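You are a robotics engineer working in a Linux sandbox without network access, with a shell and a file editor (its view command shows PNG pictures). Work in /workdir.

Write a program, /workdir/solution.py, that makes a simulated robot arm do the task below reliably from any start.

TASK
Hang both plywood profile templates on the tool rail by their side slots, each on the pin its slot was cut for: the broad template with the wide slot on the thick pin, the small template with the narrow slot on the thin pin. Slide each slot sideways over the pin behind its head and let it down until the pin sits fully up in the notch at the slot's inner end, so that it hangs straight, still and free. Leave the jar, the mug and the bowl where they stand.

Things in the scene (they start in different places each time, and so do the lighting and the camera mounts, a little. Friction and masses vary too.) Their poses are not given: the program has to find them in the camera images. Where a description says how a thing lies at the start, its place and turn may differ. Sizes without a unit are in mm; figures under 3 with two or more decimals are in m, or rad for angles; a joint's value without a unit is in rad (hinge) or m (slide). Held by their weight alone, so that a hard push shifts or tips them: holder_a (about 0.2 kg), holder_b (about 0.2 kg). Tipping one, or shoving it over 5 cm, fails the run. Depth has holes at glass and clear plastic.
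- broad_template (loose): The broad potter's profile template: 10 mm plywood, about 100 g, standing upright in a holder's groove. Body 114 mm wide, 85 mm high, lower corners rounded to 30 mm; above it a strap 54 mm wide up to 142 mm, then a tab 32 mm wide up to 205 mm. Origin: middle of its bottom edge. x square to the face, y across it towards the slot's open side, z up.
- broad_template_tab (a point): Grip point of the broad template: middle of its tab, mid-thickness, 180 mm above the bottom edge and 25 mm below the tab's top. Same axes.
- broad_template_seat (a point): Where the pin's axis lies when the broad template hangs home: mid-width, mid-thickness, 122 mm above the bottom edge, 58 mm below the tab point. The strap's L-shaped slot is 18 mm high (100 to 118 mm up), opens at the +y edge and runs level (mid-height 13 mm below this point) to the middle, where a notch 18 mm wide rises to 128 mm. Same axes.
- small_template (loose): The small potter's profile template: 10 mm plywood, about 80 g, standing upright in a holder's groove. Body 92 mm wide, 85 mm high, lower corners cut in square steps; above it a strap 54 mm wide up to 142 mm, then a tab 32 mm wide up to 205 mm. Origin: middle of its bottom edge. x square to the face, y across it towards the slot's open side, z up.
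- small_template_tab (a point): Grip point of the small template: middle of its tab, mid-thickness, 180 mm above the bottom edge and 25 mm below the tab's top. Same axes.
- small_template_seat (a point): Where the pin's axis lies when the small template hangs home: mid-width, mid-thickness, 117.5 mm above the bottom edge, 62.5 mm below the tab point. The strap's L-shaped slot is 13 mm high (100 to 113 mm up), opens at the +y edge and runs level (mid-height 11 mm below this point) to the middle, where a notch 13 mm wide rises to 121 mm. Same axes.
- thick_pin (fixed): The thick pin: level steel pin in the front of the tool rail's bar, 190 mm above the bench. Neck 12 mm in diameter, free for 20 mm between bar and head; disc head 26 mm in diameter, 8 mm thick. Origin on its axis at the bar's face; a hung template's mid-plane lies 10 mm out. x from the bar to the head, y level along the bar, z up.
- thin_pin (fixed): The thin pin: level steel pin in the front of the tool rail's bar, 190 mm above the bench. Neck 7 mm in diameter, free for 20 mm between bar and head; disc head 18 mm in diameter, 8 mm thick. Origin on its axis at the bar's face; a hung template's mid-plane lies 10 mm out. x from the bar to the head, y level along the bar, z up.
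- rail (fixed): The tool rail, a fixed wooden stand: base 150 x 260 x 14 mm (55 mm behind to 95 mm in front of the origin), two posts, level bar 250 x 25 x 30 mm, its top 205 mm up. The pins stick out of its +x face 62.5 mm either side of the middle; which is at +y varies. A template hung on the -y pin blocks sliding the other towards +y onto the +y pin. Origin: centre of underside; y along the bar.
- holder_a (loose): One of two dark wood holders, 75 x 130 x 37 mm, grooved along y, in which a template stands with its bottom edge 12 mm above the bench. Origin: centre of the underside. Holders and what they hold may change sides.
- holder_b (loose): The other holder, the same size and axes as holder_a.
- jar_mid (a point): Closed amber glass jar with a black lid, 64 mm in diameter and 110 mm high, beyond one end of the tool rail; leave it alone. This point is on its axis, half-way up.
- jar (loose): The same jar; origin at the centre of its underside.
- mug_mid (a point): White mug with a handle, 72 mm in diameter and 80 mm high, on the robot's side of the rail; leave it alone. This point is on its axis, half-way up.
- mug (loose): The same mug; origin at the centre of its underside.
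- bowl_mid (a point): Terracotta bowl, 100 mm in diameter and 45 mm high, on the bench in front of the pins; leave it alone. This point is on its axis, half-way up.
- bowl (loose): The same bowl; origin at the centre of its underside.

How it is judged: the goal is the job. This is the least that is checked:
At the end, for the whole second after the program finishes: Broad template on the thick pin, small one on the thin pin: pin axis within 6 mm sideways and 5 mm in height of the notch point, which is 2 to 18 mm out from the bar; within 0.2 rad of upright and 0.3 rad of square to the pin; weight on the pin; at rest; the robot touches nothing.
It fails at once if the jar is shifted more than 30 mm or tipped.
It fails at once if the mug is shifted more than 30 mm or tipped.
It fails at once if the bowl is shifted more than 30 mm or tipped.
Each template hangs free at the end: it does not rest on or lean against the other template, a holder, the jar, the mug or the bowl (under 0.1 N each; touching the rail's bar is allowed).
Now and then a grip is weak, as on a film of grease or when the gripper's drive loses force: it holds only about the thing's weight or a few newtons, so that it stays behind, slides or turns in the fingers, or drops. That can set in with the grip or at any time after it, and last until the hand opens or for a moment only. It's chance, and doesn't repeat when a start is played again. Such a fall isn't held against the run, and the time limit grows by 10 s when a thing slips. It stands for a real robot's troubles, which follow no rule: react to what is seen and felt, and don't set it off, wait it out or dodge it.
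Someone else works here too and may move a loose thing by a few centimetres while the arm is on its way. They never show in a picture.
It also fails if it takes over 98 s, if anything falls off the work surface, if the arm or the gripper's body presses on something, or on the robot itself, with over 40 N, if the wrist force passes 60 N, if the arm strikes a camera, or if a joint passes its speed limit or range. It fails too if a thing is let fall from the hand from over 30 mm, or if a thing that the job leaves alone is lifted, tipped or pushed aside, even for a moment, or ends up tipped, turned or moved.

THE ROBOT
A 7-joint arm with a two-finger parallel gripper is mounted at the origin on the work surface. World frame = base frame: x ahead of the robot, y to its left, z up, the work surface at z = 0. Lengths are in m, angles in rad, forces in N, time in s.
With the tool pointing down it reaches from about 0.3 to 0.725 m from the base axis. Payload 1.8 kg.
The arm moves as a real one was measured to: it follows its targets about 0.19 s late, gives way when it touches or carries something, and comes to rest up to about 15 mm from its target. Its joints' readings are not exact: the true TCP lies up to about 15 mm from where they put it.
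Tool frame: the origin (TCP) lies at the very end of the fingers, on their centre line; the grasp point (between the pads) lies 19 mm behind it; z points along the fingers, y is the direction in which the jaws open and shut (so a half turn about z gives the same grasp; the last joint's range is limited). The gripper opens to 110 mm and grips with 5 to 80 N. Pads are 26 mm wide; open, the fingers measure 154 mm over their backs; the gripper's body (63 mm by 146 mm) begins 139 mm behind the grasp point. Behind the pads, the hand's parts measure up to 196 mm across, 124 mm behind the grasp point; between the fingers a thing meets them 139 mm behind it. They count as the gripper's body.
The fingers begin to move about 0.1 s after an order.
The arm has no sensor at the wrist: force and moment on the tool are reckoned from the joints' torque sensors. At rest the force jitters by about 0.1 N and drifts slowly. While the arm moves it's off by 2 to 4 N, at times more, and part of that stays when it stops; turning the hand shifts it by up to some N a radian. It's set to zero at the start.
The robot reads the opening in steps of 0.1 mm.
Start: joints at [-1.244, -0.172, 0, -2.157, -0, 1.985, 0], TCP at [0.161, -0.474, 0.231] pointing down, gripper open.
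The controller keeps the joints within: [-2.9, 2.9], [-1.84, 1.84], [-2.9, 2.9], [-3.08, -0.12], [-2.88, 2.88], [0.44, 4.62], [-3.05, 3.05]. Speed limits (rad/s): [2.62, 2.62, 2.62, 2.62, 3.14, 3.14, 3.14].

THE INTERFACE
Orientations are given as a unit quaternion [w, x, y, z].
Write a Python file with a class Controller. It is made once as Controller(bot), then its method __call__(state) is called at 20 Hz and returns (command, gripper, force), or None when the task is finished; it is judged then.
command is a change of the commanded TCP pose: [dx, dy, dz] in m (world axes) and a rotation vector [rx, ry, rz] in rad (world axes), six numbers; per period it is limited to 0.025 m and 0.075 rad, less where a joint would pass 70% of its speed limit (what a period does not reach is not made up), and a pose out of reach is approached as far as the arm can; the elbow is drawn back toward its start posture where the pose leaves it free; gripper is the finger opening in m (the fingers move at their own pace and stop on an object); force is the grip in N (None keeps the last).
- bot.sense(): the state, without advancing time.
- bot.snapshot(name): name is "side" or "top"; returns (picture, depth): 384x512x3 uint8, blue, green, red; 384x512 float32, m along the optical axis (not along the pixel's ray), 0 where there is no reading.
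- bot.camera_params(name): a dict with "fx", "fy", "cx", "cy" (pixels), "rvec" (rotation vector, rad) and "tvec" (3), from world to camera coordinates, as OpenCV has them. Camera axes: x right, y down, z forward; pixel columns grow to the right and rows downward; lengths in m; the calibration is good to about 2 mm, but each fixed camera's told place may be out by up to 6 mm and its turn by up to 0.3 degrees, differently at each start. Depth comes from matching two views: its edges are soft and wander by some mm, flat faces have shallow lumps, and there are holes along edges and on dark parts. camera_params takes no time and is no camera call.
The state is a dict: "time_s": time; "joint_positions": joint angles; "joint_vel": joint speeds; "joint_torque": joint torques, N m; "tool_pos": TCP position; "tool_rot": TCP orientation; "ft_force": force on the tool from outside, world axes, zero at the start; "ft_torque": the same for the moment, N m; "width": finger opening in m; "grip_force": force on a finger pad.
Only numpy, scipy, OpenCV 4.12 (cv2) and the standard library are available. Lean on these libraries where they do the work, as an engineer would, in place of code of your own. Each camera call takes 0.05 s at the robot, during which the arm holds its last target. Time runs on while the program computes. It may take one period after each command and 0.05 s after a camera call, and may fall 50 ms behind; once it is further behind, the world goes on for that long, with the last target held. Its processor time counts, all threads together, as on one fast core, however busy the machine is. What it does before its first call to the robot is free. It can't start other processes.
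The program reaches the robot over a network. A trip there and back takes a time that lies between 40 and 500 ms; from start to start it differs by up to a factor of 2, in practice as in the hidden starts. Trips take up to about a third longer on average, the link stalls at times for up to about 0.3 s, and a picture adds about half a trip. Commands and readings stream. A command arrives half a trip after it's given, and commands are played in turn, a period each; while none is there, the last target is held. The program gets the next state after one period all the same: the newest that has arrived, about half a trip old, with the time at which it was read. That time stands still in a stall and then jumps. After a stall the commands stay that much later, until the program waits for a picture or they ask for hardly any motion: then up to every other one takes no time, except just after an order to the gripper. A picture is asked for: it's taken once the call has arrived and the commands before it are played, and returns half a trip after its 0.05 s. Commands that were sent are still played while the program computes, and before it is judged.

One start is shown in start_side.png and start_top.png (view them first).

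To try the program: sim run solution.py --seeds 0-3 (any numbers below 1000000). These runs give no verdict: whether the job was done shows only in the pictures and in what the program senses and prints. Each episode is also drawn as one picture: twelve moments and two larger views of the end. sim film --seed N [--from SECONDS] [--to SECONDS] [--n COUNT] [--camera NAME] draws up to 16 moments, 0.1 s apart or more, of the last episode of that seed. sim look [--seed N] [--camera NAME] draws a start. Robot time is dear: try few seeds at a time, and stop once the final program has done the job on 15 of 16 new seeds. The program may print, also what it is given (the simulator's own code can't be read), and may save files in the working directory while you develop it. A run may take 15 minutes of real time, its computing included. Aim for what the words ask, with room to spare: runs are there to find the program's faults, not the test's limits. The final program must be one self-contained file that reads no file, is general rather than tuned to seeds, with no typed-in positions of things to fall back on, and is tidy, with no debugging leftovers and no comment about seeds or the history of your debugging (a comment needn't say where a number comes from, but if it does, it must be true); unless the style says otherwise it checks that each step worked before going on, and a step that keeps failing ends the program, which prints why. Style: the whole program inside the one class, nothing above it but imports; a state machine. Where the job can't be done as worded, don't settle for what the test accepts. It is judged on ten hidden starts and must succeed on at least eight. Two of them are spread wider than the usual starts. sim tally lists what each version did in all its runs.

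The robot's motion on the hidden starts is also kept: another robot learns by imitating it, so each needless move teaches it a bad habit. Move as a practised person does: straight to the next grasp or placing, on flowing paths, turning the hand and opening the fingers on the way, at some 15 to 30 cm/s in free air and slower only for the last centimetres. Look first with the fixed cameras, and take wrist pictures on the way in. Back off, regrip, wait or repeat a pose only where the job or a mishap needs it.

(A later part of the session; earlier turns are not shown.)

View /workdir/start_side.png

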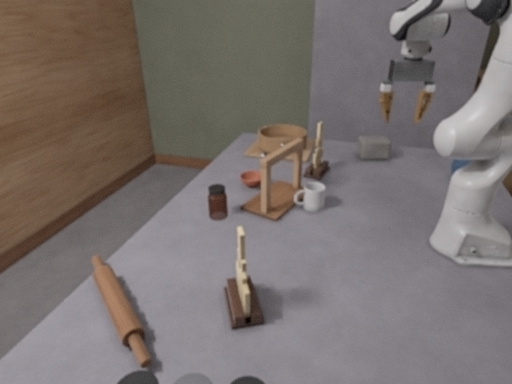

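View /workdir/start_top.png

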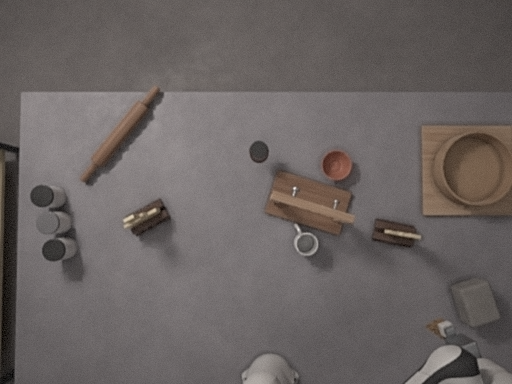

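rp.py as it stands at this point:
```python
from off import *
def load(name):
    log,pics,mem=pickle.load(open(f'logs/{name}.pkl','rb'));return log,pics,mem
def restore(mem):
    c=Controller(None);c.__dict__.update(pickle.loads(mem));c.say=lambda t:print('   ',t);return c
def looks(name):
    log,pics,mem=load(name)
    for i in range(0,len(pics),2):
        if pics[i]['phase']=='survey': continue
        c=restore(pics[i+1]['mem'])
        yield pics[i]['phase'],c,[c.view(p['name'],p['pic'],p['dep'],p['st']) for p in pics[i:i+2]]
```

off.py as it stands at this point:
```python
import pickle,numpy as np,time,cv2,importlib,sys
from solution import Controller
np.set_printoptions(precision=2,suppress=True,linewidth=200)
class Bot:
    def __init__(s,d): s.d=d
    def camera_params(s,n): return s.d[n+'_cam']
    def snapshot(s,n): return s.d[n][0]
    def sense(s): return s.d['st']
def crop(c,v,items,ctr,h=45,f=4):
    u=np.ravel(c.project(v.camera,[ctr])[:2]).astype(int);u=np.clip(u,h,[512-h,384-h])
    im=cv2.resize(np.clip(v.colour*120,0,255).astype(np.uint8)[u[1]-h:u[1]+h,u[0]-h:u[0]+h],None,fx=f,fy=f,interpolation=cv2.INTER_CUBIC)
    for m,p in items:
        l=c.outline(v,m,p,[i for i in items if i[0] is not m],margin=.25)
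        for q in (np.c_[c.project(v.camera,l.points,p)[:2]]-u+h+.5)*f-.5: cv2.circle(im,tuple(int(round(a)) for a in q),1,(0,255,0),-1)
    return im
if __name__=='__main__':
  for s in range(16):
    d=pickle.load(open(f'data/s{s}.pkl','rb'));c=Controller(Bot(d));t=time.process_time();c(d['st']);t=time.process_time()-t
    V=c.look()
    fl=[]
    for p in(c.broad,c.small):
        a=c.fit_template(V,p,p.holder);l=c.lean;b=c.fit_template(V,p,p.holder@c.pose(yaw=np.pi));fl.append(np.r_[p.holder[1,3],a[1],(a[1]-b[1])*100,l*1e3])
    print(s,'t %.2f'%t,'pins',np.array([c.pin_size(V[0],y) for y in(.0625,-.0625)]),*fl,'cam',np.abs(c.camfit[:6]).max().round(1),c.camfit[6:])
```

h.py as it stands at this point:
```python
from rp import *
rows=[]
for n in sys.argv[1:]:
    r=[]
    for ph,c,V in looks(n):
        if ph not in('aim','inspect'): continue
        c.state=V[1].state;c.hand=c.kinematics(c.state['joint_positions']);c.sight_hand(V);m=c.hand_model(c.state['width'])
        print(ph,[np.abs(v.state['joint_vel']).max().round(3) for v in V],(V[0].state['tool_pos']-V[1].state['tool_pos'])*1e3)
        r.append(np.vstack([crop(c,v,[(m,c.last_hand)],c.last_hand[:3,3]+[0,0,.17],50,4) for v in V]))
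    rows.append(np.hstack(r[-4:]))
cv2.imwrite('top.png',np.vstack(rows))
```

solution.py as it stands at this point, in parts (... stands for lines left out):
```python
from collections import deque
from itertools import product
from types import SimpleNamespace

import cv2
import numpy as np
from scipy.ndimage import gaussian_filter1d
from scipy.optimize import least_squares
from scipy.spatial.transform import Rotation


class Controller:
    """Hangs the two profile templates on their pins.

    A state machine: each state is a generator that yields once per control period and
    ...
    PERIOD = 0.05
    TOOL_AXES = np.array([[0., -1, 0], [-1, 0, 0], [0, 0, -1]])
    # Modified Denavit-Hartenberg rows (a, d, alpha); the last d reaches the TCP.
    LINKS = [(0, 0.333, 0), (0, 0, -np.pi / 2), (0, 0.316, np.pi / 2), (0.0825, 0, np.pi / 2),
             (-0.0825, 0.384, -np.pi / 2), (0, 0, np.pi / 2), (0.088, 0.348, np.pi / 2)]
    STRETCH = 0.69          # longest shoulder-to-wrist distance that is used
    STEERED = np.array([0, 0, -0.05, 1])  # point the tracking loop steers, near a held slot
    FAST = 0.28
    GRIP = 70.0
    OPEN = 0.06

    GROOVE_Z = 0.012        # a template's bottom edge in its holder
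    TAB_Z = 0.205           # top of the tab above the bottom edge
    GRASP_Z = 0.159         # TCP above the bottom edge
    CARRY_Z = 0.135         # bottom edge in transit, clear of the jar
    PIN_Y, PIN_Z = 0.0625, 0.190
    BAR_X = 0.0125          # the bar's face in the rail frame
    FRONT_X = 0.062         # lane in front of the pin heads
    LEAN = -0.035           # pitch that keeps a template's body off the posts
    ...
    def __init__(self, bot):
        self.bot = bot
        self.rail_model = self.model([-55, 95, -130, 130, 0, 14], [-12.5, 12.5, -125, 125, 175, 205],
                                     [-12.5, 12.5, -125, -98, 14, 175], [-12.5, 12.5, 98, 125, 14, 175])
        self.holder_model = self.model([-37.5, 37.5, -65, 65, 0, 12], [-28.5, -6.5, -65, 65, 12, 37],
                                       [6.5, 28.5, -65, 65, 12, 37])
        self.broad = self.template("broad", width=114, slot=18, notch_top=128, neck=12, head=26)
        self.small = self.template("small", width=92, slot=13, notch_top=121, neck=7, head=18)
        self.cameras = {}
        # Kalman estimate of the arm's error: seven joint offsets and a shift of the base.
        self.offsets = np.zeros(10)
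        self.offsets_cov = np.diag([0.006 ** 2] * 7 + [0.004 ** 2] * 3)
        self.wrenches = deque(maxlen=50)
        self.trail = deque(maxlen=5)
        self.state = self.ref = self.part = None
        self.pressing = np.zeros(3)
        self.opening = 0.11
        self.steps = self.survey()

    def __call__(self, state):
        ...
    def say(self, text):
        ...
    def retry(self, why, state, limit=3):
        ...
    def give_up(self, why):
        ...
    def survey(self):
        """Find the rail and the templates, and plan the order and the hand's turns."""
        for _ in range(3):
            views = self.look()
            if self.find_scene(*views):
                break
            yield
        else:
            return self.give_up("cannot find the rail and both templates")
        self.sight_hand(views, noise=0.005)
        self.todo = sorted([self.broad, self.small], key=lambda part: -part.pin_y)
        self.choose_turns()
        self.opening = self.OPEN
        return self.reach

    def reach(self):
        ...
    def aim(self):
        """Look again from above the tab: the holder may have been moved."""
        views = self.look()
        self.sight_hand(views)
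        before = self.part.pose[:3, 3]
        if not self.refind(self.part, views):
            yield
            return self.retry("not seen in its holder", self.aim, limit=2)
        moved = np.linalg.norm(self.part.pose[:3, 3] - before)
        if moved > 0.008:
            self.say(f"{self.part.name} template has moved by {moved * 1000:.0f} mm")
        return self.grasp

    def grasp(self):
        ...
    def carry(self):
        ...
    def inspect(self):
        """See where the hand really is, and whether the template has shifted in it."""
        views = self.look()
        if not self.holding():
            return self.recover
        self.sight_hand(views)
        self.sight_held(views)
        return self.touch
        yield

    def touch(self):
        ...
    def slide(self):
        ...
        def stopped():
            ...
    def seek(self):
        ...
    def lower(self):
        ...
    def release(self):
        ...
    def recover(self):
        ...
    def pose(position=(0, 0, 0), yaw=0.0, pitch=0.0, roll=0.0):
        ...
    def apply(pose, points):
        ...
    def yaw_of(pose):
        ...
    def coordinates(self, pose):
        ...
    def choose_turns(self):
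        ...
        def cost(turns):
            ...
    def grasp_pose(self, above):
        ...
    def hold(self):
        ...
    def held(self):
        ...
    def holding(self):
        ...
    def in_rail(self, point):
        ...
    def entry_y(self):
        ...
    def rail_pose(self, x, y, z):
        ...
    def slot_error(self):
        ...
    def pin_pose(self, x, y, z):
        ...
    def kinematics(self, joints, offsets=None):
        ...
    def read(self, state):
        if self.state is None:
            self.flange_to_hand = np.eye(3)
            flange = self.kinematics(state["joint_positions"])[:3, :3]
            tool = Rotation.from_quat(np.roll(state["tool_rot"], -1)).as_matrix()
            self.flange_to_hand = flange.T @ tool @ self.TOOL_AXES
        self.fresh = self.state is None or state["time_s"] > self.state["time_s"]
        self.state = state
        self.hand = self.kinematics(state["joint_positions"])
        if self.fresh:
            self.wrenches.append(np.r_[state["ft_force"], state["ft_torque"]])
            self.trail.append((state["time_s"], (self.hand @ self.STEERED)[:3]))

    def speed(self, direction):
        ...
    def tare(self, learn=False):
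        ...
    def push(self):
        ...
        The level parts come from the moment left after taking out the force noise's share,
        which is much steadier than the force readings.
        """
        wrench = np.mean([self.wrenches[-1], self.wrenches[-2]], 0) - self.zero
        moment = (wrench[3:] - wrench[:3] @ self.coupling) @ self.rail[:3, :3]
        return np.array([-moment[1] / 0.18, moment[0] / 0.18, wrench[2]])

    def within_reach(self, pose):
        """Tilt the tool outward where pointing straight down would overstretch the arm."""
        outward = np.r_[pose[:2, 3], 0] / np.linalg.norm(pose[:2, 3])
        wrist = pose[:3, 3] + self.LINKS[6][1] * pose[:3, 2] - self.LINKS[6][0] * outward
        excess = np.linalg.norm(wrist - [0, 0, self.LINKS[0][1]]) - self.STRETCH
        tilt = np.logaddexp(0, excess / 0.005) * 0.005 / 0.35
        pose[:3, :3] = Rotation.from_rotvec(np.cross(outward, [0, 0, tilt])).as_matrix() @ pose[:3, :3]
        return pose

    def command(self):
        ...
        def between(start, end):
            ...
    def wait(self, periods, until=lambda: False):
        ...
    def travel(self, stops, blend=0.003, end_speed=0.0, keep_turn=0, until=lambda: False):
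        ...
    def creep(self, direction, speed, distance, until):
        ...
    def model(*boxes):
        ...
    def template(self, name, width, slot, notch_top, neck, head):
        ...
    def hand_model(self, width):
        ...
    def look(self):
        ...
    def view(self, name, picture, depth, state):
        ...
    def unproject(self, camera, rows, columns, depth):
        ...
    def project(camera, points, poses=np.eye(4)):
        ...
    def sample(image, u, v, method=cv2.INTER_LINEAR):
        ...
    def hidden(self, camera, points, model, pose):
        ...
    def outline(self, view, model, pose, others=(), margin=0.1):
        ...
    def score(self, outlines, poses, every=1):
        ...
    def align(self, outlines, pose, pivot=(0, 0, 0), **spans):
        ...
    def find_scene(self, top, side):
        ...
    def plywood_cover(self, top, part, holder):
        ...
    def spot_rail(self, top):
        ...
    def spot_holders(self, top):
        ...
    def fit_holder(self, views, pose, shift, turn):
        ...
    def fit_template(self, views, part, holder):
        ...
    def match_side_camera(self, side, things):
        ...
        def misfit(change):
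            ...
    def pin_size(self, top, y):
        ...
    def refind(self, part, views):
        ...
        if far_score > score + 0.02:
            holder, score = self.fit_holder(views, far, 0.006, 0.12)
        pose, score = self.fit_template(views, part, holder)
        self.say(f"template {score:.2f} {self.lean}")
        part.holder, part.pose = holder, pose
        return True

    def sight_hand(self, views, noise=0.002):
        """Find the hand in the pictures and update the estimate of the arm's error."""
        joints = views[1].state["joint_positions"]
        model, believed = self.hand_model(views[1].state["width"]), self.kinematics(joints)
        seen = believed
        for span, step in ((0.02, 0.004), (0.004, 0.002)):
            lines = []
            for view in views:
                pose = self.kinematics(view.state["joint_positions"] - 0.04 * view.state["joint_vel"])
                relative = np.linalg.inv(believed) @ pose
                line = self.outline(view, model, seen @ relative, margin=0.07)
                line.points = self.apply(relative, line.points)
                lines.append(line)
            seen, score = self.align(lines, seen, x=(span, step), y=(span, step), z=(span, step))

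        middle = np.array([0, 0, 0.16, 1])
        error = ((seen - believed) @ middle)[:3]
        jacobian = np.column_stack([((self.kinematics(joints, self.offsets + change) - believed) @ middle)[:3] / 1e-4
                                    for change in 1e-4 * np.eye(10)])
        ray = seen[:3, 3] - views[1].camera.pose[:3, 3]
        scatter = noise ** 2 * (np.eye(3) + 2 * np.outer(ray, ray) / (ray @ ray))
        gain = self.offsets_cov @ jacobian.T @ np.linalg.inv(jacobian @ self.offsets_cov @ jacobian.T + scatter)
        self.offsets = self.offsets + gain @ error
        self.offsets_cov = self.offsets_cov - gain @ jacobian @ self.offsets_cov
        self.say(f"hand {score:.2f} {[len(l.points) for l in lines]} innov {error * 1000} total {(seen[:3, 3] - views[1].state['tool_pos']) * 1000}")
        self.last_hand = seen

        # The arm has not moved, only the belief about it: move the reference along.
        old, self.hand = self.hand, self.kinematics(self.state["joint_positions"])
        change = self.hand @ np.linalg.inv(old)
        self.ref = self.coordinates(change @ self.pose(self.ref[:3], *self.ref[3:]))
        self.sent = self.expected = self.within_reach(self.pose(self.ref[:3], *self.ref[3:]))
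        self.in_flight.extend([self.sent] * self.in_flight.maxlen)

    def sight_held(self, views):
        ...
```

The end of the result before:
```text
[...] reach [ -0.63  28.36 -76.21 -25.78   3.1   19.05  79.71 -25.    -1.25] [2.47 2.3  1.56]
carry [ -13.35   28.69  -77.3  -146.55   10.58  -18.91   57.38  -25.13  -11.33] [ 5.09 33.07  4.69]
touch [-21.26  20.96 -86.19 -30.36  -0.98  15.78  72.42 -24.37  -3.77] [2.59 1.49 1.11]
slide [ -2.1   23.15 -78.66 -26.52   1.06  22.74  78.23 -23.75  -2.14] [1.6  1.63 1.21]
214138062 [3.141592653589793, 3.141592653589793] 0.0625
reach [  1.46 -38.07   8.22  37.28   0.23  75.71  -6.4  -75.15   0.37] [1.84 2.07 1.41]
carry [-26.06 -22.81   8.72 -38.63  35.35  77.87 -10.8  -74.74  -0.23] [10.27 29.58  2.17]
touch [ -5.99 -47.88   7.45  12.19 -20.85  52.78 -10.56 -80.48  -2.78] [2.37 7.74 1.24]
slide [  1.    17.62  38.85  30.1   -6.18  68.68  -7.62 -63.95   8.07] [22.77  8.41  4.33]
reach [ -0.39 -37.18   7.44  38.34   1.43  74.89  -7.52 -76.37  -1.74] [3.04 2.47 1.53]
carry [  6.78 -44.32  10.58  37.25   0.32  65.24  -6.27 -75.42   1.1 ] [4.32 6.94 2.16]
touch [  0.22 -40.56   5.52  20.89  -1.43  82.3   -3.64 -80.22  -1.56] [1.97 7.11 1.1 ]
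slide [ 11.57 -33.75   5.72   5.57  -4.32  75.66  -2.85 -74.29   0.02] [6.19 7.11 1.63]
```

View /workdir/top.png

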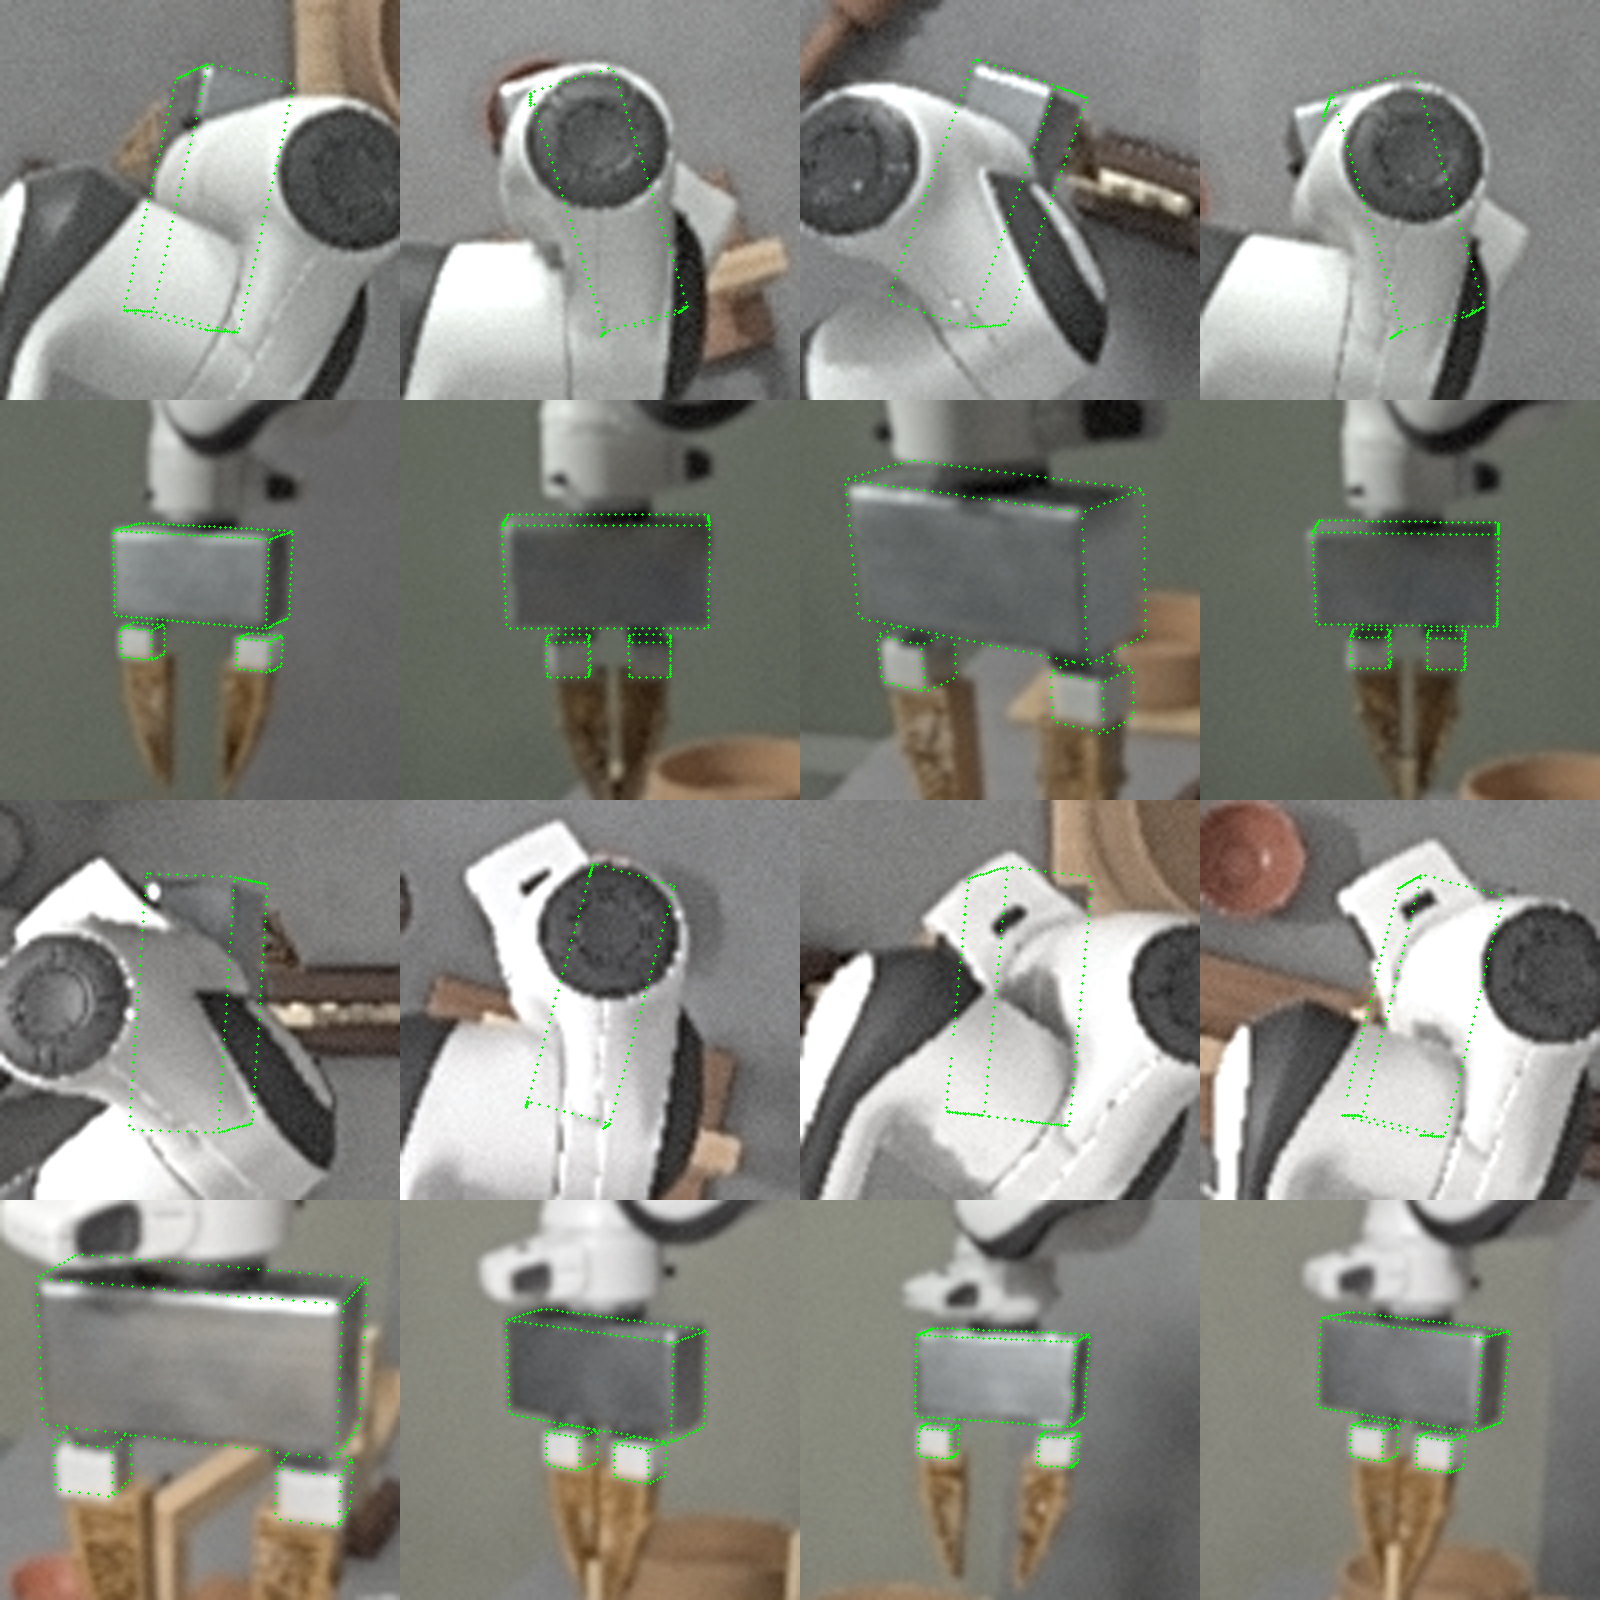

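```bash
cd /workdir; python3 - <<'E'
s=open('solution.py').read()
a=s.index("    def sight_hand");b=s.index("        middle = np.array([0, 0, 0.16, 1])")
s=s[:a]+'''    def sight_hand(self, side, noise=0.002):
        """Find the hand in the side picture and update the estimate of the arm's error."""
        joints = side.state["joint_positions"]
        model, believed = self.hand_model(side.state["width"]), self.kinematics(joints)
        seen, score = self.align([self.outline(side, model, believed)], believed, x=(0.027, 0.003), z=(0.024, 0.003))
        ray = self.apply(seen, [0, 0, 0.195]) - side.camera.pose[:3, 3]
        ray /= np.linalg.norm(ray)
        face = -0.025 * np.sign(ray @ seen[:3, 1])
        u, v, depth = self.project(side.camera, list(product(np.linspace(-0.05, 0.05, 15), [face],
                                                             np.linspace(0.178, 0.212, 6))), seen)
        measured = self.sample(side.depth, u, v, cv2.INTER_NEAREST)[0]
        valid = np.abs(measured - depth) < 0.04
        if valid.any():
            seen[:3, 3] += ray * np.median((measured - depth)[valid]) / (ray @ side.camera.pose[:3, 2])

'''+s[b:]
s=s.replace('''        ray = seen[:3, 3] - views[1].camera.pose[:3, 3]
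        scatter = noise ** 2 * (np.eye(3) + 2 * np.outer(ray, ray) / (ray @ ray))
''','''        scatter = noise ** 2 * np.eye(3) + (0.005 if valid.mean() > 0.3 else 0.05) ** 2 * np.outer(ray, ray)
''').replace("{[len(l.points) for l in lines]}","{valid.mean():.2f}").replace("views[1].state['tool_pos']","side.state['tool_pos']")
s=s.replace("self.sight_hand(views, noise","self.sight_hand(views[1], noise").replace("self.sight_hand(views)","self.sight_hand(views[1])")
a=s.index("    def tare(");b=s.index("    def within_reach")
s=s[:a]+'''    def tare(self):
        self.zero = np.mean(self.wrenches, 0)

    def push(self):
        """Force on the strap since the last tare, along the rail's axes.

        The force readings' noise acts as if at one point of the hand, which is learnt while the
        hand is empty. The moment about that point is much steadier, so it is given more weight.
        """
        noise_lever = np.cross(np.linalg.solve(*self.noise_fit), np.eye(3)).T
        contact_lever = np.cross(self.CONTACT, np.eye(3)).T
        force, moment = np.split(np.mean(list(self.wrenches)[-2:], 0) - self.zero, 2)
        weight = 1.2 / 0.06
        push = np.linalg.lstsq(np.vstack([np.eye(3), weight * (contact_lever - noise_lever)]),
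                               np.r_[force, weight * (moment - noise_lever @ force)], rcond=None)[0]
        return self.hand[:3, :3] @ push @ self.rail[:3, :3]

'''+s[b:]
s=s.replace('''            self.wrenches.append(np.r_[state["ft_force"], state["ft_torque"]])
''','''            self.wrenches.append(np.ravel([state["ft_force"], state["ft_torque"]] @ self.hand[:3, :3]))
            if len(self.wrenches) > 1 and state["width"] > 0.04:
                force, moment = np.split(self.wrenches[-1] - self.wrenches[-2], 2)
                self.noise_fit[0] += force @ force * np.eye(3) - np.outer(force, force)
                self.noise_fit[1] += np.cross(force, moment)
''').replace("self.wrenches = deque(maxlen=50)","self.wrenches = deque(maxlen=5)\n        self.noise_fit = [np.eye(3) * 0.01, np.zeros(3)]  # normal equations, see push()")
s=s.replace("    FAST = 0.28\n","    CONTACT = np.array([0, 0, -0.29])     # a held strap, from where moments are reckoned\n    FAST = 0.28\n")
open('solution.py','w').write(s)
E
cat > ts.py <<'E'
from rp import *
log,pics,mem=load(sys.argv[1]);P=[p for p in pics if p['phase']!='survey' and p['name']=='side']
phs=sys.argv[2].split(',');ev=int(sys.argv[3]);t0,t1=map(float,sys.argv[4:6])
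c=restore(mem);fin=pickle.loads(mem);c.noise_fit=[np.eye(3)*.01,np.zeros(3)];c.wrenches.clear();prev=None;tared=0
np.set_printoptions(precision=1,floatmode='fixed',sign=' ')
R=c.rail[:3,:3]
for i,l in enumerate(log):
    c.read(l);c.hand=l['hand']
    if l['phase']!=prev: c.tare();prev=l['phase']
    if l['phase'] in phs and i%ev==0 and t0<l['time_s']<t1:
        rp_=c.in_rail(c.apply(c.pose(l['ref'][:3],*l['ref'][3:]),[0,0,-.05]));h=c.in_rail(c.apply(l['hand'],[0,0,-.05]))
        e=Rotation.from_matrix(R.T@l['hand'][:3,:3]@l['exp'][:3,:3].T@R).as_rotvec() if (Rotation:=__import__('scipy.spatial.transform',fromlist=['Rotation']).Rotation) else 0
        print('%.2f %-7s'%(l['time_s'],l['phase']),rp_*1e3,h*1e3,e*1e3,c.push(),l['ft_force']@R,'%.1f %.0f'%(l['width']*1e3,l['grip_force']))
E
python3 ts.py 361788265 touch,slide,lower,release 2 0 16; python3 ts.py 399122896 grasp 2 0 11;python3 ts.py 399122896 touch 2 28 31; sed -i 's/c.sight_hand(V)/c.sight_hand(V[1])/' h.py; python3 h.py 361788265 399122896 214138062 | grep hand; python3 off.py | grep hand
```

```text
8.14 touch   [  58.4   11.9  189.3] [  56.3    5.5  186.7] [  4.3  22.6   5.5] [ 0.3 -0.0  0.3] [ 2.2  1.2 -1.5] 7.8 70
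8.24 touch   [  53.0   12.1  189.3] [  56.3    5.8  186.8] [  4.3  22.5   6.0] [ 0.2 -0.2  0.9] [ 1.6 -0.2 -1.1] 7.8 70
8.34 touch   [  47.5   12.3  189.3] [  56.1    6.2  186.7] [  4.2  22.7   6.6] [ 0.4 -0.5  1.7] [ 1.4 -0.9  0.2] 7.8 70
8.44 touch   [  42.3   12.5  189.3] [  55.8    6.8  186.7] [  3.7  22.9   7.7] [ 0.2 -0.4  1.1] [ 1.2 -1.0 -0.8] 7.8 70
8.54 touch   [  39.3   12.6  189.3] [  55.2    8.3  186.7] [  2.9  23.3   9.5] [ 0.1 -0.2  0.7] [ 2.1  0.7 -1.8] 7.8 70
8.64 touch   [  36.8   12.6  189.3] [  54.1   10.7  186.6] [  2.1  23.9  11.1] [ 0.0 -0.2  0.1] [ 1.3 -0.8 -1.2] 7.8 70
8.74 touch   [  34.3   12.6  189.3] [  52.8   13.5  186.7] [  1.2  24.0  12.6] [ 0.1 -0.2  0.4] [ 2.5  0.2 -2.4] 7.8 70
8.84 touch   [  31.8   12.6  189.3] [  50.8   15.5  187.1] [-0.2 23.7 13.8] [ 0.1 -0.2  0.4] [ 1.9  0.2 -1.6] 7.8 70
8.94 touch   [  29.3   12.6  189.3] [  48.6   16.2  187.7] [-2.1 23.0 14.5] [-0.2 -0.2  0.1] [ 0.9 -1.5 -1.6] 7.8 70
9.04 touch   [  26.8   12.6  189.3] [  46.4   15.9  188.4] [-4.0 22.1 14.8] [-0.0 -0.4  0.2] [ 1.5 -1.8 -3.0] 7.8 70
9.14 touch   [  24.3   12.6  189.3] [  44.2   14.8  189.0] [-6.2 21.3 14.9] [ 0.0 -0.2 -0.0] [ 2.7  0.0 -2.4] 7.8 70
9.24 touch   [  21.8   12.6  189.3] [  42.0   13.3  189.5] [-8.4 20.8 14.6] [ 0.5 -0.2  1.6] [ 1.8 -0.2 -0.9] 7.8 70
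9.34 touch   [  19.3   12.6  189.3] [  39.6   11.9  189.9] [-10.4  20.6  14.4] [ 0.5  0.0  1.0] [ 4.4  1.3 -2.0] 7.8 70
9.44 touch   [  16.8   12.6  189.3] [  37.1   10.5  190.1] [-12.5  20.6  14.5] [-0.4  0.1 -0.8] [ 0.6 -0.3 -2.6] 7.8 70
9.54 touch   [  14.3   12.6  189.3] [  34.4    9.4  190.2] [-14.5  20.8  14.9] [ 0.1  0.0 -0.3] [ 2.9 -1.3 -2.5] 7.8 70
9.64 touch   [  11.8   12.6  189.3] [  31.6    8.7  190.2] [-16.3  21.3  15.2] [ 0.1 -0.1  0.9] [ 2.8 -2.1 -1.6] 7.8 70
9.74 touch   [   9.3   12.6  189.3] [  28.8    8.3  190.2] [-18.0  21.8  15.4] [ 0.3 -0.2  0.3] [ 3.0 -0.6 -2.3] 7.8 70
9.85 touch   [   6.8   12.6  189.3] [  25.7    8.2  190.1] [-19.7  22.5  15.6] [ 0.5 -0.1  1.2] [ 3.7  0.1 -0.5] 7.8 70
9.94 touch   [   4.3   12.6  189.3] [  23.0    8.3  190.0] [-21.1  23.0  15.8] [ 0.6 -0.2  1.9] [ 2.9 -1.4 -0.6] 7.8 70
10.04 slide   [   4.6   12.6  189.3] [  22.2    8.9  190.4] [-20.4  19.4  14.6] [ 2.7 -0.4 -1.4] [ 2.5 -1.3 -2.8] 7.8 70
10.14 slide   [   8.4   12.7  189.3] [  22.0    9.3  190.8] [-19.3  15.4  13.2] [ 3.9 -0.1 -0.8] [ 5.5  0.8 -1.8] 7.8 70
10.24 slide   [  12.2   12.7  189.3] [  21.9    9.6  191.0] [-18.1  11.4  11.7] [ 4.8 -0.8 -1.4] [ 6.6 -1.0 -2.5] 7.8 70
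10.35 slide   [  15.9   12.8  189.3] [  22.0    9.8  191.2] [-16.9   8.0  10.6] [ 5.1 -1.0 -1.1] [ 6.0 -2.1 -1.9] 7.8 70
10.45 slide   [  19.7   12.9  189.3] [  22.0   10.0  191.3] [-16.4   7.7  10.5] [ 3.9 -0.9 -0.8] [ 5.4 -0.8 -2.2] 7.8 70
10.55 slide   [  23.5   12.9  189.3] [  22.0   10.0  191.3] [-16.1   7.7  10.4] [ 3.5 -0.5 -1.0] [ 4.9 -0.6 -2.2] 7.8 70
10.64 slide   [  25.2   14.5  189.3] [  22.0   10.1  191.4] [-15.8   7.7  10.4] [ 3.2 -0.4 -0.6] [ 5.0 -0.9 -2.0] 7.8 70
10.74 slide   [  25.2   17.5  189.3] [  22.1   10.1  191.4] [-15.4   7.8  10.2] [ 2.6 -0.3 -0.1] [ 4.4 -0.5 -1.2] 7.8 70
10.84 slide   [  25.2   20.5  189.3] [  22.1   10.1  191.2] [-15.1   8.0  10.1] [ 1.7  0.1  1.2] [ 3.4 -0.0  0.0] 7.8 70
10.94 slide   [  25.2   23.5  189.3] [  22.1   10.5  190.4] [-14.9   8.7  10.4] [ 1.1  0.2  0.1] [ 3.0 -0.4 -2.6] 7.8 70
11.04 slide   [  25.2   26.5  189.3] [  22.1   12.2  189.5] [-14.4   9.3  10.4] [ 1.5 -0.2 -0.7] [ 3.8 -1.7 -2.1] 7.8 70
11.15 slide   [  25.2   29.5  189.3] [  22.1   15.3  188.6] [-13.6   9.5  10.3] [ 1.4 -0.5 -1.3] [ 2.8 -2.0 -2.9] 7.8 70
11.24 slide   [  25.2   32.5  189.3] [  22.1   18.4  188.1] [-12.7   9.3  10.2] [ 1.5 -0.5 -1.8] [ 2.5 -2.8 -3.1] 7.8 70
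11.34 slide   [  25.2   35.5  189.3] [  22.1   21.8  187.9] [-11.8   9.1  10.1] [ 1.4 -0.5 -2.0] [ 1.6 -0.7 -3.2] 7.8 70
11.44 slide   [  25.2   38.5  189.3] [  22.1   25.1  187.8] [-10.9   9.1  10.1] [ 1.5 -0.3 -0.8] [ 3.3 -1.4 -2.7] 7.8 70
11.55 slide   [  25.2   41.5  189.3] [  22.1   28.8  187.8] [-9.9  9.0 10.3] [ 1.0 -0.3 -0.8] [ 2.9 -0.0 -2.3] 7.8 70
11.64 slide   [  25.2   44.5  189.3] [  22.1   32.0  187.8] [-9.0  8.8 10.7] [ 0.8 -0.1  0.4] [ 1.5 -1.2 -1.0] 7.8 70
11.74 slide   [  25.2   47.5  189.3] [  22.2   35.6  187.6] [-8.1  8.8 11.1] [ 0.5 -0.2  0.2] [ 3.4 -2.2 -2.0] 7.8 70
11.84 slide   [  25.2   50.5  189.3] [  22.2   39.3  187.5] [-7.2  8.7 11.6] [-0.4  0.1 -0.6] [ 2.9 -1.9 -3.0] 7.8 70
11.94 slide   [  25.2   52.9  189.3] [  22.4   42.9  187.5] [-6.2  8.5 12.1] [-0.4  0.0  0.1] [ 3.0  0.0 -2.2] 7.8 70
12.04 slide   [  25.2   54.7  189.3] [  22.9   46.4  187.5] [-5.0  8.1 12.2] [-0.9  0.0 -1.0] [ 1.5 -1.2 -2.8] 7.8 70
12.14 slide   [  25.2   56.5  189.3] [  23.6   49.8  187.8] [-3.6  7.3 12.2] [-0.5  0.0  0.0] [ 2.6 -1.2 -2.3] 7.8 70
12.24 slide   [  25.2   58.3  189.3] [  24.5   53.0  188.1] [-2.3  6.4 12.1] [-0.8  0.1 -0.5] [ 0.9 -0.1 -0.7] 7.8 70
12.35 slide   [  25.2   60.1  189.3] [  25.5   55.9  188.3] [-1.0  5.6 12.0] [-0.9  0.1  0.1] [ 0.2  0.3 -0.1] 7.8 70
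12.44 slide   [  25.2   61.9  189.3] [  26.3   57.9  188.5] [-0.0  5.0 11.9] [-1.0 -0.1 -0.6] [ 2.0  0.6 -2.8] 7.8 70
12.55 slide   [  25.2   63.7  189.3] [  27.1   60.0  188.7] [  0.9   4.3  11.7] [-0.3 -0.0  0.9] [ 2.9  0.1 -1.4] 7.8 70
12.64 slide   [  25.2   65.5  189.3] [  27.5   61.8  188.8] [  1.6   3.8  11.6] [-0.8  0.1  0.0] [ 1.8 -0.1 -1.9] 7.8 70
12.74 slide   [  25.2   67.3  189.3] [  27.7   63.9  189.0] [  2.3   3.3  11.6] [-0.8  0.1 -0.1] [ 2.2  0.6 -1.6] 7.8 70
12.84 slide   [  25.2   69.1  189.3] [  27.7   65.9  189.1] [  2.8   3.0  11.6] [-0.1 -1.9 -0.1] [ 3.5 -2.3 -1.2] 7.8 70
12.94 slide   [  25.2   70.9  189.3] [  27.5   65.8  189.0] [  1.4   4.0  10.6] [ 0.4 -2.9  0.7] [ 3.4 -3.1 -1.2] 7.8 70
13.04 slide   [  25.2   72.7  189.3] [  27.5   65.9  189.0] [ 0.9  4.6  9.7] [ 0.6 -3.5  0.8] [ 4.1 -3.6 -1.2] 7.8 70
13.14 lower   [  25.6   69.4  188.1] [  27.5   66.0  189.0] [-0.8  4.7  9.1] [ 0.4 -3.7  1.1] [ 4.1 -4.0 -1.1] 7.8 70
13.25 lower   [  26.0   65.5  186.6] [  27.5   66.1  189.0] [-3.4  4.2  8.8] [ 0.3 -4.6  0.6] [ 3.1 -4.9 -2.0] 7.8 70
13.34 lower   [  26.2   64.0  184.8] [  27.5   66.2  189.0] [-5.8  3.8  8.7] [ 0.2 -5.3  0.2] [ 1.5 -5.8 -1.0] 7.8 70
13.44 lower   [  26.2   64.0  182.3] [  27.6   65.9  189.0] [-6.5  3.6  8.5] [-0.9 -3.7  0.4] [ 0.1 -3.7 -1.1] 7.8 70
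13.55 lower   [  26.2   64.0  179.8] [  27.7   65.7  188.9] [-6.7  3.8  8.0] [-1.6 -0.7  0.2] [ 0.2 -1.8 -1.5] 7.8 70
13.64 lower   [  26.2   64.0  177.3] [  27.6   65.7  188.5] [-7.0  4.4  8.1] [-1.2 -0.1  0.3] [ 1.6 -3.8 -2.2] 7.8 70
13.74 lower   [  26.2   64.0  174.8] [  27.3   65.7  187.4] [-7.8  6.0  8.4] [-1.0 -0.5  0.5] [ 3.6 -1.6 -1.8] 7.8 70
13.85 lower   [  26.2   64.0  172.3] [  26.8   65.7  185.7] [-9.1  8.7  8.6] [-0.5 -0.2  1.7] [ 1.5 -0.5  0.5] 7.8 70
13.94 lower   [  26.2   64.0  169.8] [  26.3   65.6  183.9] [-10.4  11.5   9.0] [-1.5 -0.1  0.0] [-1.0 -1.4 -1.8] 7.8 70
14.04 lower   [  26.2   64.0  167.3] [  25.3   65.5  181.6] [-12.3  15.1   9.6] [-1.0  0.5  0.7] [ 1.6  0.3 -1.4] 7.8 70
14.14 lower   [  26.2   64.0  164.8] [  24.1   65.4  179.2] [-14.2  18.8  10.5] [-0.9  0.8  0.5] [ 1.6  0.7 -1.9] 7.8 70
14.25 lower   [  26.2   64.0  162.3] [  23.8   65.4  178.1] [-14.7  19.6  10.7] [-2.6 -1.1  6.1] [ 0.8 -1.2  4.0] 7.8 70
14.34 release [  26.2   64.1  162.5] [  23.8   65.4  178.1] [-14.7  19.6  10.8] [-1.5  0.5  5.0] [ 0.7 -1.7  3.8] 7.8 70
14.44 release [  26.2   64.6  167.7] [  23.8   65.4  178.0] [-14.8  19.4  10.7] [-2.4  0.4  6.6] [ 0.4 -1.9  5.6] 7.8 70
14.54 release [  26.2   65.0  173.2] [  23.8   65.4  178.0] [-14.8  19.4  10.7] [-3.5  0.3  8.5] [-0.5 -2.2  7.3] 7.8 70
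14.64 release [  26.2   65.4  177.3] [  23.8   65.4  178.0] [-14.9  19.3  10.7] [-3.8  0.2  8.8] [-0.5 -2.4  7.1] 7.8 70
14.74 release [  26.2   65.4  178.1] [  23.8   65.4  178.0] [-14.9  19.2  10.7] [-3.4  0.5  7.3] [-0.1 -2.0  5.1] 7.8 70
14.85 release [  26.2   65.4  178.1] [  23.9   65.3  178.1] [-14.9  19.0  10.7] [-2.2  1.1  5.2] [ 0.8 -1.7  3.3] 7.8 70
14.94 release [  26.2   65.4  178.1] [  24.0   65.3  178.2] [-14.9  18.9  10.5] [-1.3  1.3  3.8] [ 1.5 -1.4  1.6] 7.8 70
3.58 grasp   [-129.8 -268.9  189.3] [-128.9 -277.4  187.4] [ 10.5 -12.5  11.1] [ 0.4  0.1 -1.0] [ 0.7  2.4 -0.5] 60.0 0
3.67 grasp   [-130.3 -261.0  185.0] [-128.8 -277.2  187.4] [ 10.6 -12.5  11.4] [ 0.4  0.1 -1.5] [ 0.1  2.0 -1.2] 60.0 0
3.77 grasp   [-130.7 -255.2  176.7] [-128.8 -277.2  187.4] [ 10.8 -12.2   9.3] [ 0.4  0.2 -1.9] [ 0.2  2.5 -1.9] 60.0 0
3.88 grasp   [-130.7 -254.2  165.8] [-128.8 -277.1  187.3] [ 11.2 -11.1   3.5] [ 0.4  0.2 -1.9] [-0.6  2.6 -1.4] 60.0 0
3.98 grasp   [-130.7 -254.1  154.3] [-127.7 -275.8  187.0] [11.8 -8.9 -1.8] [-0.2 -0.4  0.5] [-2.4  0.6  0.0] 60.0 0
4.08 grasp   [-130.7 -254.1  142.7] [-126.7 -270.9  184.0] [16.3 -2.9 -0.6] [ 0.2 -0.3 -0.1] [-0.1  2.5 -0.8] 60.0 0
4.17 grasp   [-130.7 -254.1  131.3] [-126.8 -264.7  177.9] [ 21.7   4.7   3.2] [-0.2 -0.4  1.4] [-1.1  1.5  1.1] 60.0 0
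4.28 grasp   [-130.7 -254.1  123.6] [-126.8 -260.5  167.8] [ 23.4   9.1   6.5] [ 0.1 -0.2  0.7] [-0.1  1.5  1.2] 60.0 0
4.38 grasp   [-130.7 -254.1  121.0] [-127.9 -258.9  156.9] [ 23.4  11.3   6.6] [ 0.1 -0.3  0.4] [-1.4  0.7 -0.2] 60.0 0
4.47 grasp   [-130.7 -254.1  121.0] [-129.9 -257.9  145.6] [ 22.9  13.0   5.1] [-0.1 -0.6  0.9] [-2.0 -0.6 -0.1] 60.0 0
4.58 grasp   [-130.7 -254.1  121.0] [-132.1 -256.9  134.8] [ 22.4  14.6   3.9] [ 0.2 -0.3 -0.5] [ 0.6  0.6  1.0] 60.0 0
4.67 grasp   [-130.7 -254.1  121.0] [-134.1 -255.6  126.5] [ 22.5  16.7   3.2] [-0.1 -0.5  0.1] [-0.6  1.7 -0.1] 60.0 0
4.78 grasp   [-130.7 -254.1  121.0] [-135.6 -254.7  121.8] [ 22.7  18.9   3.0] [-0.1 -0.4 -0.0] [-0.4  1.9  1.6] 60.0 0
4.88 grasp   [-130.7 -254.1  121.0] [-135.9 -254.6  120.5] [ 21.9  20.1   3.2] [-0.2 -0.8  1.6] [ 0.2 -0.2  2.1] 60.0 0
4.97 grasp   [-130.7 -254.1  121.0] [-135.7 -254.8  120.6] [ 20.2  20.5   3.5] [-0.2 -0.8  1.5] [-0.5 -0.9  0.9] 60.0 0
5.08 grasp   [-130.7 -254.1  121.0] [-135.4 -255.0  121.0] [ 18.4  20.9   4.2] [-0.1 -0.6  1.2] [-1.1 -0.1  0.8] 43.1 0
5.17 grasp   [-130.7 -254.1  121.0] [-135.0 -255.0  121.3] [ 16.6  21.2   5.1] [ 0.5 -0.3  2.1] [ 0.4  1.8  2.3] 8.9 2
5.28 grasp   [-130.7 -254.1  121.0] [-134.4 -254.9  121.6] [ 15.0  21.4   6.3] [ 0.0 -0.4  0.8] [ 0.4  2.5  0.8] 1.2 0
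5.38 grasp   [-130.7 -254.1  121.0] [-134.2 -254.6  121.5] [ 14.3  22.4   7.3] [-0.0 -0.4  1.2] [-0.8  1.6  1.5] 0.4 0
5.47 grasp   [-130.7 -254.1  121.0] [-133.9 -254.5  121.4] [ 13.4  23.2   8.1] [-0.1 -0.6  1.7] [-1.6  0.7  1.3] 0.4 0
5.58 grasp   [-130.7 -254.1  121.0] [-133.7 -254.5  121.3] [ 12.4  23.9   8.7] [-0.1 -0.6  1.7] [-1.3  0.6  1.5] 0.4 0
5.67 grasp   [-130.7 -254.1  121.0] [-133.6 -254.5  121.3] [ 11.4  24.3   9.2] [-0.2 -0.5  1.5] [-2.5  0.9  1.0] 0.4 0
5.78 grasp   [-130.7 -254.1  121.0] [-133.4 -254.6  121.2] [ 10.3  24.9   9.6] [-0.2 -0.6  1.9] [-2.2  0.6  1.6] 0.4 0
5.88 grasp   [-130.7 -254.1  121.0] [-133.2 -254.7  121.2] [  9.3  25.3  10.0] [-0.1 -0.6  1.5] [-2.6  0.4  0.9] 0.4 0
5.97 grasp   [-130.7 -254.1  121.0] [-133.0 -254.8  121.2] [  8.3  25.6  10.5] [-0.2 -0.5  1.4] [-3.3  1.6  1.0] 0.4 0
6.08 grasp   [-130.7 -254.1  121.0] [-132.8 -255.0  121.2] [  7.2  26.0  10.9] [-0.1 -0.5  1.5] [-2.3  1.0  1.3] 0.4 0
6.17 grasp   [-130.7 -254.1  121.0] [-132.6 -255.1  121.1] [  6.3  26.4  11.3] [-0.0 -0.4  0.9] [-3.3  1.3  0.4] 0.4 0
6.28 grasp   [-130.7 -254.1  121.0] [-132.4 -255.2  121.1] [  5.3  26.6  11.6] [-0.0 -0.3  0.7] [-3.7  1.8  0.0] 17.4 0
7.28 grasp   [-131.1 -246.2  197.4] [-128.2 -248.6  199.9] [-21.8  10.6   8.2] [ 0.2  0.3 -0.2] [ 0.2  0.9  1.0] 60.0 0
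8.12 grasp   [-131.4 -249.5  190.7] [-128.3 -248.6  199.9] [-21.7  10.7   8.1] [-0.1  0.1  0.5] [ 0.6 -0.4  1.3] 60.0 0
8.22 grasp   [-131.8 -253.1  179.7] [-128.3 -248.6  199.9] [-21.6  10.7   8.1] [-0.1  0.1  0.6] [ 0.5 -0.0  1.3] 60.0 0
8.32 grasp   [-131.8 -254.0  167.9] [-128.3 -248.6  199.9] [-21.2  10.8   8.4] [-0.2  0.1  0.6] [ 0.7 -0.0  1.5] 60.0 0
8.43 grasp   [-131.8 -254.0  155.9] [-128.8 -248.9  199.7] [-20.3  11.5   8.0] [-0.1  0.2  0.7] [-1.2  0.8  0.5] 60.0 0
8.53 grasp   [-131.8 -254.0  143.9] [-131.5 -249.0  196.7] [-16.1  15.9   5.6] [ 0.1  0.3  0.5] [-0.1  2.1  0.4] 60.0 0
8.62 grasp   [-131.8 -254.0  132.0] [-134.3 -249.4  189.0] [-11.5  20.7   2.5] [-0.3  0.1  1.6] [-1.2  2.5  3.2] 60.0 0
8.72 grasp   [-131.8 -254.0  123.8] [-135.5 -250.2  178.3] [-9.3 22.4  0.6] [-0.0  0.1  0.2] [-1.5  2.0  0.1] 60.0 0
8.82 grasp   [-131.8 -254.0  121.0] [-136.0 -250.2  163.3] [-6.8 24.1  0.6] [-0.1  0.0  0.3] [-3.5 -0.2  0.8] 60.0 0
8.92 grasp   [-131.8 -254.0  121.0] [-136.0 -249.6  150.7] [-5.1 25.0  1.6] [ 0.0  0.2 -0.6] [-2.1  1.8 -0.2] 60.0 0
9.02 grasp   [-131.8 -254.0  121.0] [-135.8 -248.9  138.2] [-3.6 25.6  3.0] [ 0.1  0.1 -0.6] [-1.6 -2.1 -0.5] 60.0 0
9.12 grasp   [-131.8 -254.0  121.0] [-135.6 -248.3  128.0] [-2.0 26.6  4.0] [-0.1 -0.0 -0.4] [-2.4  0.0  0.9] 60.0 0
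9.22 grasp   [-131.8 -254.0  121.0] [-135.5 -248.2  123.3] [-1.0 27.5  4.5] [ 0.0  0.1 -0.8] [-0.1  2.0  0.2] 60.0 0
9.32 grasp   [-131.8 -254.0  121.0] [-135.2 -248.6  122.5] [-1.7 27.2  4.4] [ 0.3  0.4 -1.6] [-1.1  3.5  0.3] 60.0 0
9.43 grasp   [-131.8 -254.0  121.0] [-134.9 -249.2  122.7] [-2.8 26.3  4.1] [ 0.2  0.2 -0.7] [-1.8  1.5 -0.4] 60.0 0
9.53 grasp   [-131.8 -254.0  121.0] [-134.8 -249.7  122.7] [-3.6 25.7  3.5] [ 0.1  0.2 -0.5] [-0.8  1.4  0.4] 60.0 0
9.62 grasp   [-131.8 -254.0  121.0] [-134.8 -250.1  122.8] [-4.1 25.2  2.8] [ 0.1  0.1  0.2] [-0.4  2.2  1.2] 60.0 0
9.72 grasp   [-131.8 -254.0  121.0] [-134.9 -250.5  122.8] [-4.6 24.7  2.0] [-0.0  0.1  0.4] [-0.2  1.9  1.7] 60.0 0
9.82 grasp   [-131.8 -254.0  121.0] [-134.9 -250.8  122.9] [-4.9 24.3  1.3] [-0.2 -0.0  1.0] [-2.0  1.7  1.4] 60.0 0
9.93 grasp   [-131.8 -254.0  121.0] [-134.9 -251.1  122.9] [-5.4 23.8  0.7] [-0.1  0.1  0.1] [-2.9  1.9  0.5] 43.1 0
10.03 grasp   [-131.8 -254.0  121.0] [-134.6 -251.5  122.9] [-6.0 22.9  0.3] [ 2.1 -0.9 -0.7] [-1.3  0.7 -0.6] 8.9 28
28.53 touch   [  56.7 -112.6  188.8] [  66.5 -113.8  184.2] [-16.3   7.5  -8.3] [-0.0 -0.3  0.2] [-0.2 -0.5 -0.9] 7.8 70
28.64 touch   [  50.9 -112.5  188.8] [  66.4 -113.9  184.2] [-16.3   7.5  -8.5] [-0.1 -0.2  0.3] [ 0.3 -0.4 -1.3] 7.8 70
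28.74 touch   [  45.2 -112.3  188.9] [  66.4 -113.9  184.1] [-16.2   7.6  -8.8] [-0.0 -0.0 -0.3] [ 0.3 -0.1 -1.8] 7.8 70
28.84 touch   [  40.5 -112.1  188.9] [  66.3 -114.1  184.1] [-15.9   7.8  -9.5] [ 0.0  0.1 -0.4] [ 0.3  0.6 -2.1] 7.8 70
28.93 touch   [  38.0 -112.1  188.9] [  66.0 -114.8  184.1] [-15.1   7.8 -11.3] [ 0.2  0.5 -1.7] [ 1.5  2.1 -3.1] 7.8 70
29.04 touch   [  35.5 -112.1  188.9] [  64.6 -116.2  184.0] [-13.5   8.2 -13.8] [ 0.3 -0.0 -0.2] [ 3.1  2.6 -1.2] 7.8 70
29.14 touch   [  33.0 -112.1  188.9] [  61.0 -116.9  184.2] [-10.4  10.1 -15.0] [ 0.3  0.2 -1.3] [ 2.8  2.0 -1.6] 7.8 70
29.24 touch   [  30.5 -112.1  188.9] [  56.8 -116.8  185.2] [ -7.2  10.8 -15.9] [-0.1 -0.4  0.3] [ 0.3  1.7 -1.0] 7.8 70
    hand 0.56 1.00 innov [ 4.6   8.5  -2.25] total [ 7.08 13.66 -7.45]
    hand 0.45 1.00 innov [-0.99  1.66 -2.48] total [-1.92 12.19 -9.37]
    hand 0.39 0.98 innov [-0.11  0.72 -6.34] total [ -3.26   5.06 -14.82]
    hand 0.47 1.00 innov [-0.76  3.32  0.39] total [-0.71 11.62 -9.89]
    hand 0.57 0.99 innov [  4.3  -12.09  -9.61] total [  2.89  -6.33 -15.18]
    hand 0.54 0.99 innov [-1.08  2.48 -1.74] total [  0.13  -5.22 -15.07]
    hand 0.39 0.99 innov [-2.22 -4.59 -1.84] total [ -3.31  -5.57 -15.5 ]
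    hand 0.45 1.00 innov [-7.64 -7.67 -0.42] total [-10.2  -11.2  -14.38]
    hand 0.41 1.00 innov [ 2.38 -9.6  -3.93] total [ -2.46  -5.6  -17.86]
    hand 0.57 1.00 innov [ 1.2  -1.86 -1.52] total [-0.2   1.29 -6.41]
    hand 0.50 1.00 innov [ 1.95  1.14 -2.03] total [ 2.74  4.37 -8.23]
    hand 0.54 1.00 innov [3.2  4.99 0.32] total [ 7.02  4.91 -8.84]
    hand 0.51 1.00 innov [-0.35  4.46  2.09] total [ 2.97  6.39 -7.11]
  0.0 s  hand 0.33 1.00 innov [  5.3  -11.95 -11.67] total [  5.3  -11.95 -11.37]
  0.0 s  hand 0.42 1.00 innov [ 8.87 12.54 -8.41] total [ 8.87 12.54 -8.11]
  0.0 s  hand 0.45 1.00 innov [ 9.49  1.64 -9.26] total [ 9.49  1.65 -8.96]
  0.0 s  hand 0.45 1.00 innov [ 3.47  3.34 -4.55] total [ 3.47  3.34 -4.25]
  0.0 s  hand 0.44 0.99 innov [ -0.13  -3.44 -11.14] total [ -0.13  -3.44 -10.84]
  0.0 s  hand 0.43 0.98 innov [ 1.53  0.49 -9.98] total [ 1.53  0.49 -9.68]
  0.0 s  hand 0.43 1.00 innov [ 0.57 -2.71 -5.52] total [ 0.57 -2.71 -5.22]
  0.0 s  hand 0.43 1.00 innov [ 4.11  7.16 -3.95] total [ 4.11  7.16 -3.65]
  0.0 s  hand 0.47 1.00 innov [ 4.95 -5.42 -9.77] total [ 4.95 -5.42 -9.47]
  0.0 s  hand 0.39 1.00 innov [ 10.65   5.64 -10.52] total [ 10.65   5.64 -10.22]
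  0.0 s  hand 0.41 0.99 innov [ 3.43  6.84 -6.23] total [ 3.43  6.84 -5.93]
  0.0 s  hand 0.48 1.00 innov [-3.55 -7.2  -7.41] total [-3.56 -7.2  -7.11]
  0.0 s  hand 0.39 1.00 innov [ 5.96  0.27 -8.13] total [ 5.96  0.27 -7.83]
  0.0 s  hand 0.41 0.98 innov [ 8.95  8.28 -7.  ] total [ 8.95  8.28 -6.7 ]
  0.0 s  hand 0.44 1.00 innov [ 4.02  0.57 -7.97] total [ 4.02  0.57 -7.67]
  0.0 s  hand 0.42 1.00 innov [ 4.57 14.89 -1.1 ] total [ 4.57 14.89 -0.8 ]
numpy/_core/fromnumeric.py:3860: RuntimeWarning: Mean of empty slice.
  return _methods._mean(a, axis=axis, dtype=dtype,
numpy/_core/_methods.py:144: RuntimeWarning: invalid value encountered in scalar divide
  ret = ret.dtype.type(ret / rcount)
numpy/_core/fromnumeric.py:3860: RuntimeWarning: Mean of empty slice.
  return _methods._mean(a, axis=axis, dtype=dtype,
numpy/_core/_methods.py:144: RuntimeWarning: invalid value encountered in scalar divide
  ret = ret.dtype.type(ret / rcount)
numpy/_core/fromnumeric.py:3860: RuntimeWarning: Mean of empty slice.
  return _methods._mean(a, axis=axis, dtype=dtype,
numpy/_core/_methods.py:144: RuntimeWarning: invalid value encountered in scalar divide
  ret = ret.dtype.type(ret / rcount)
```

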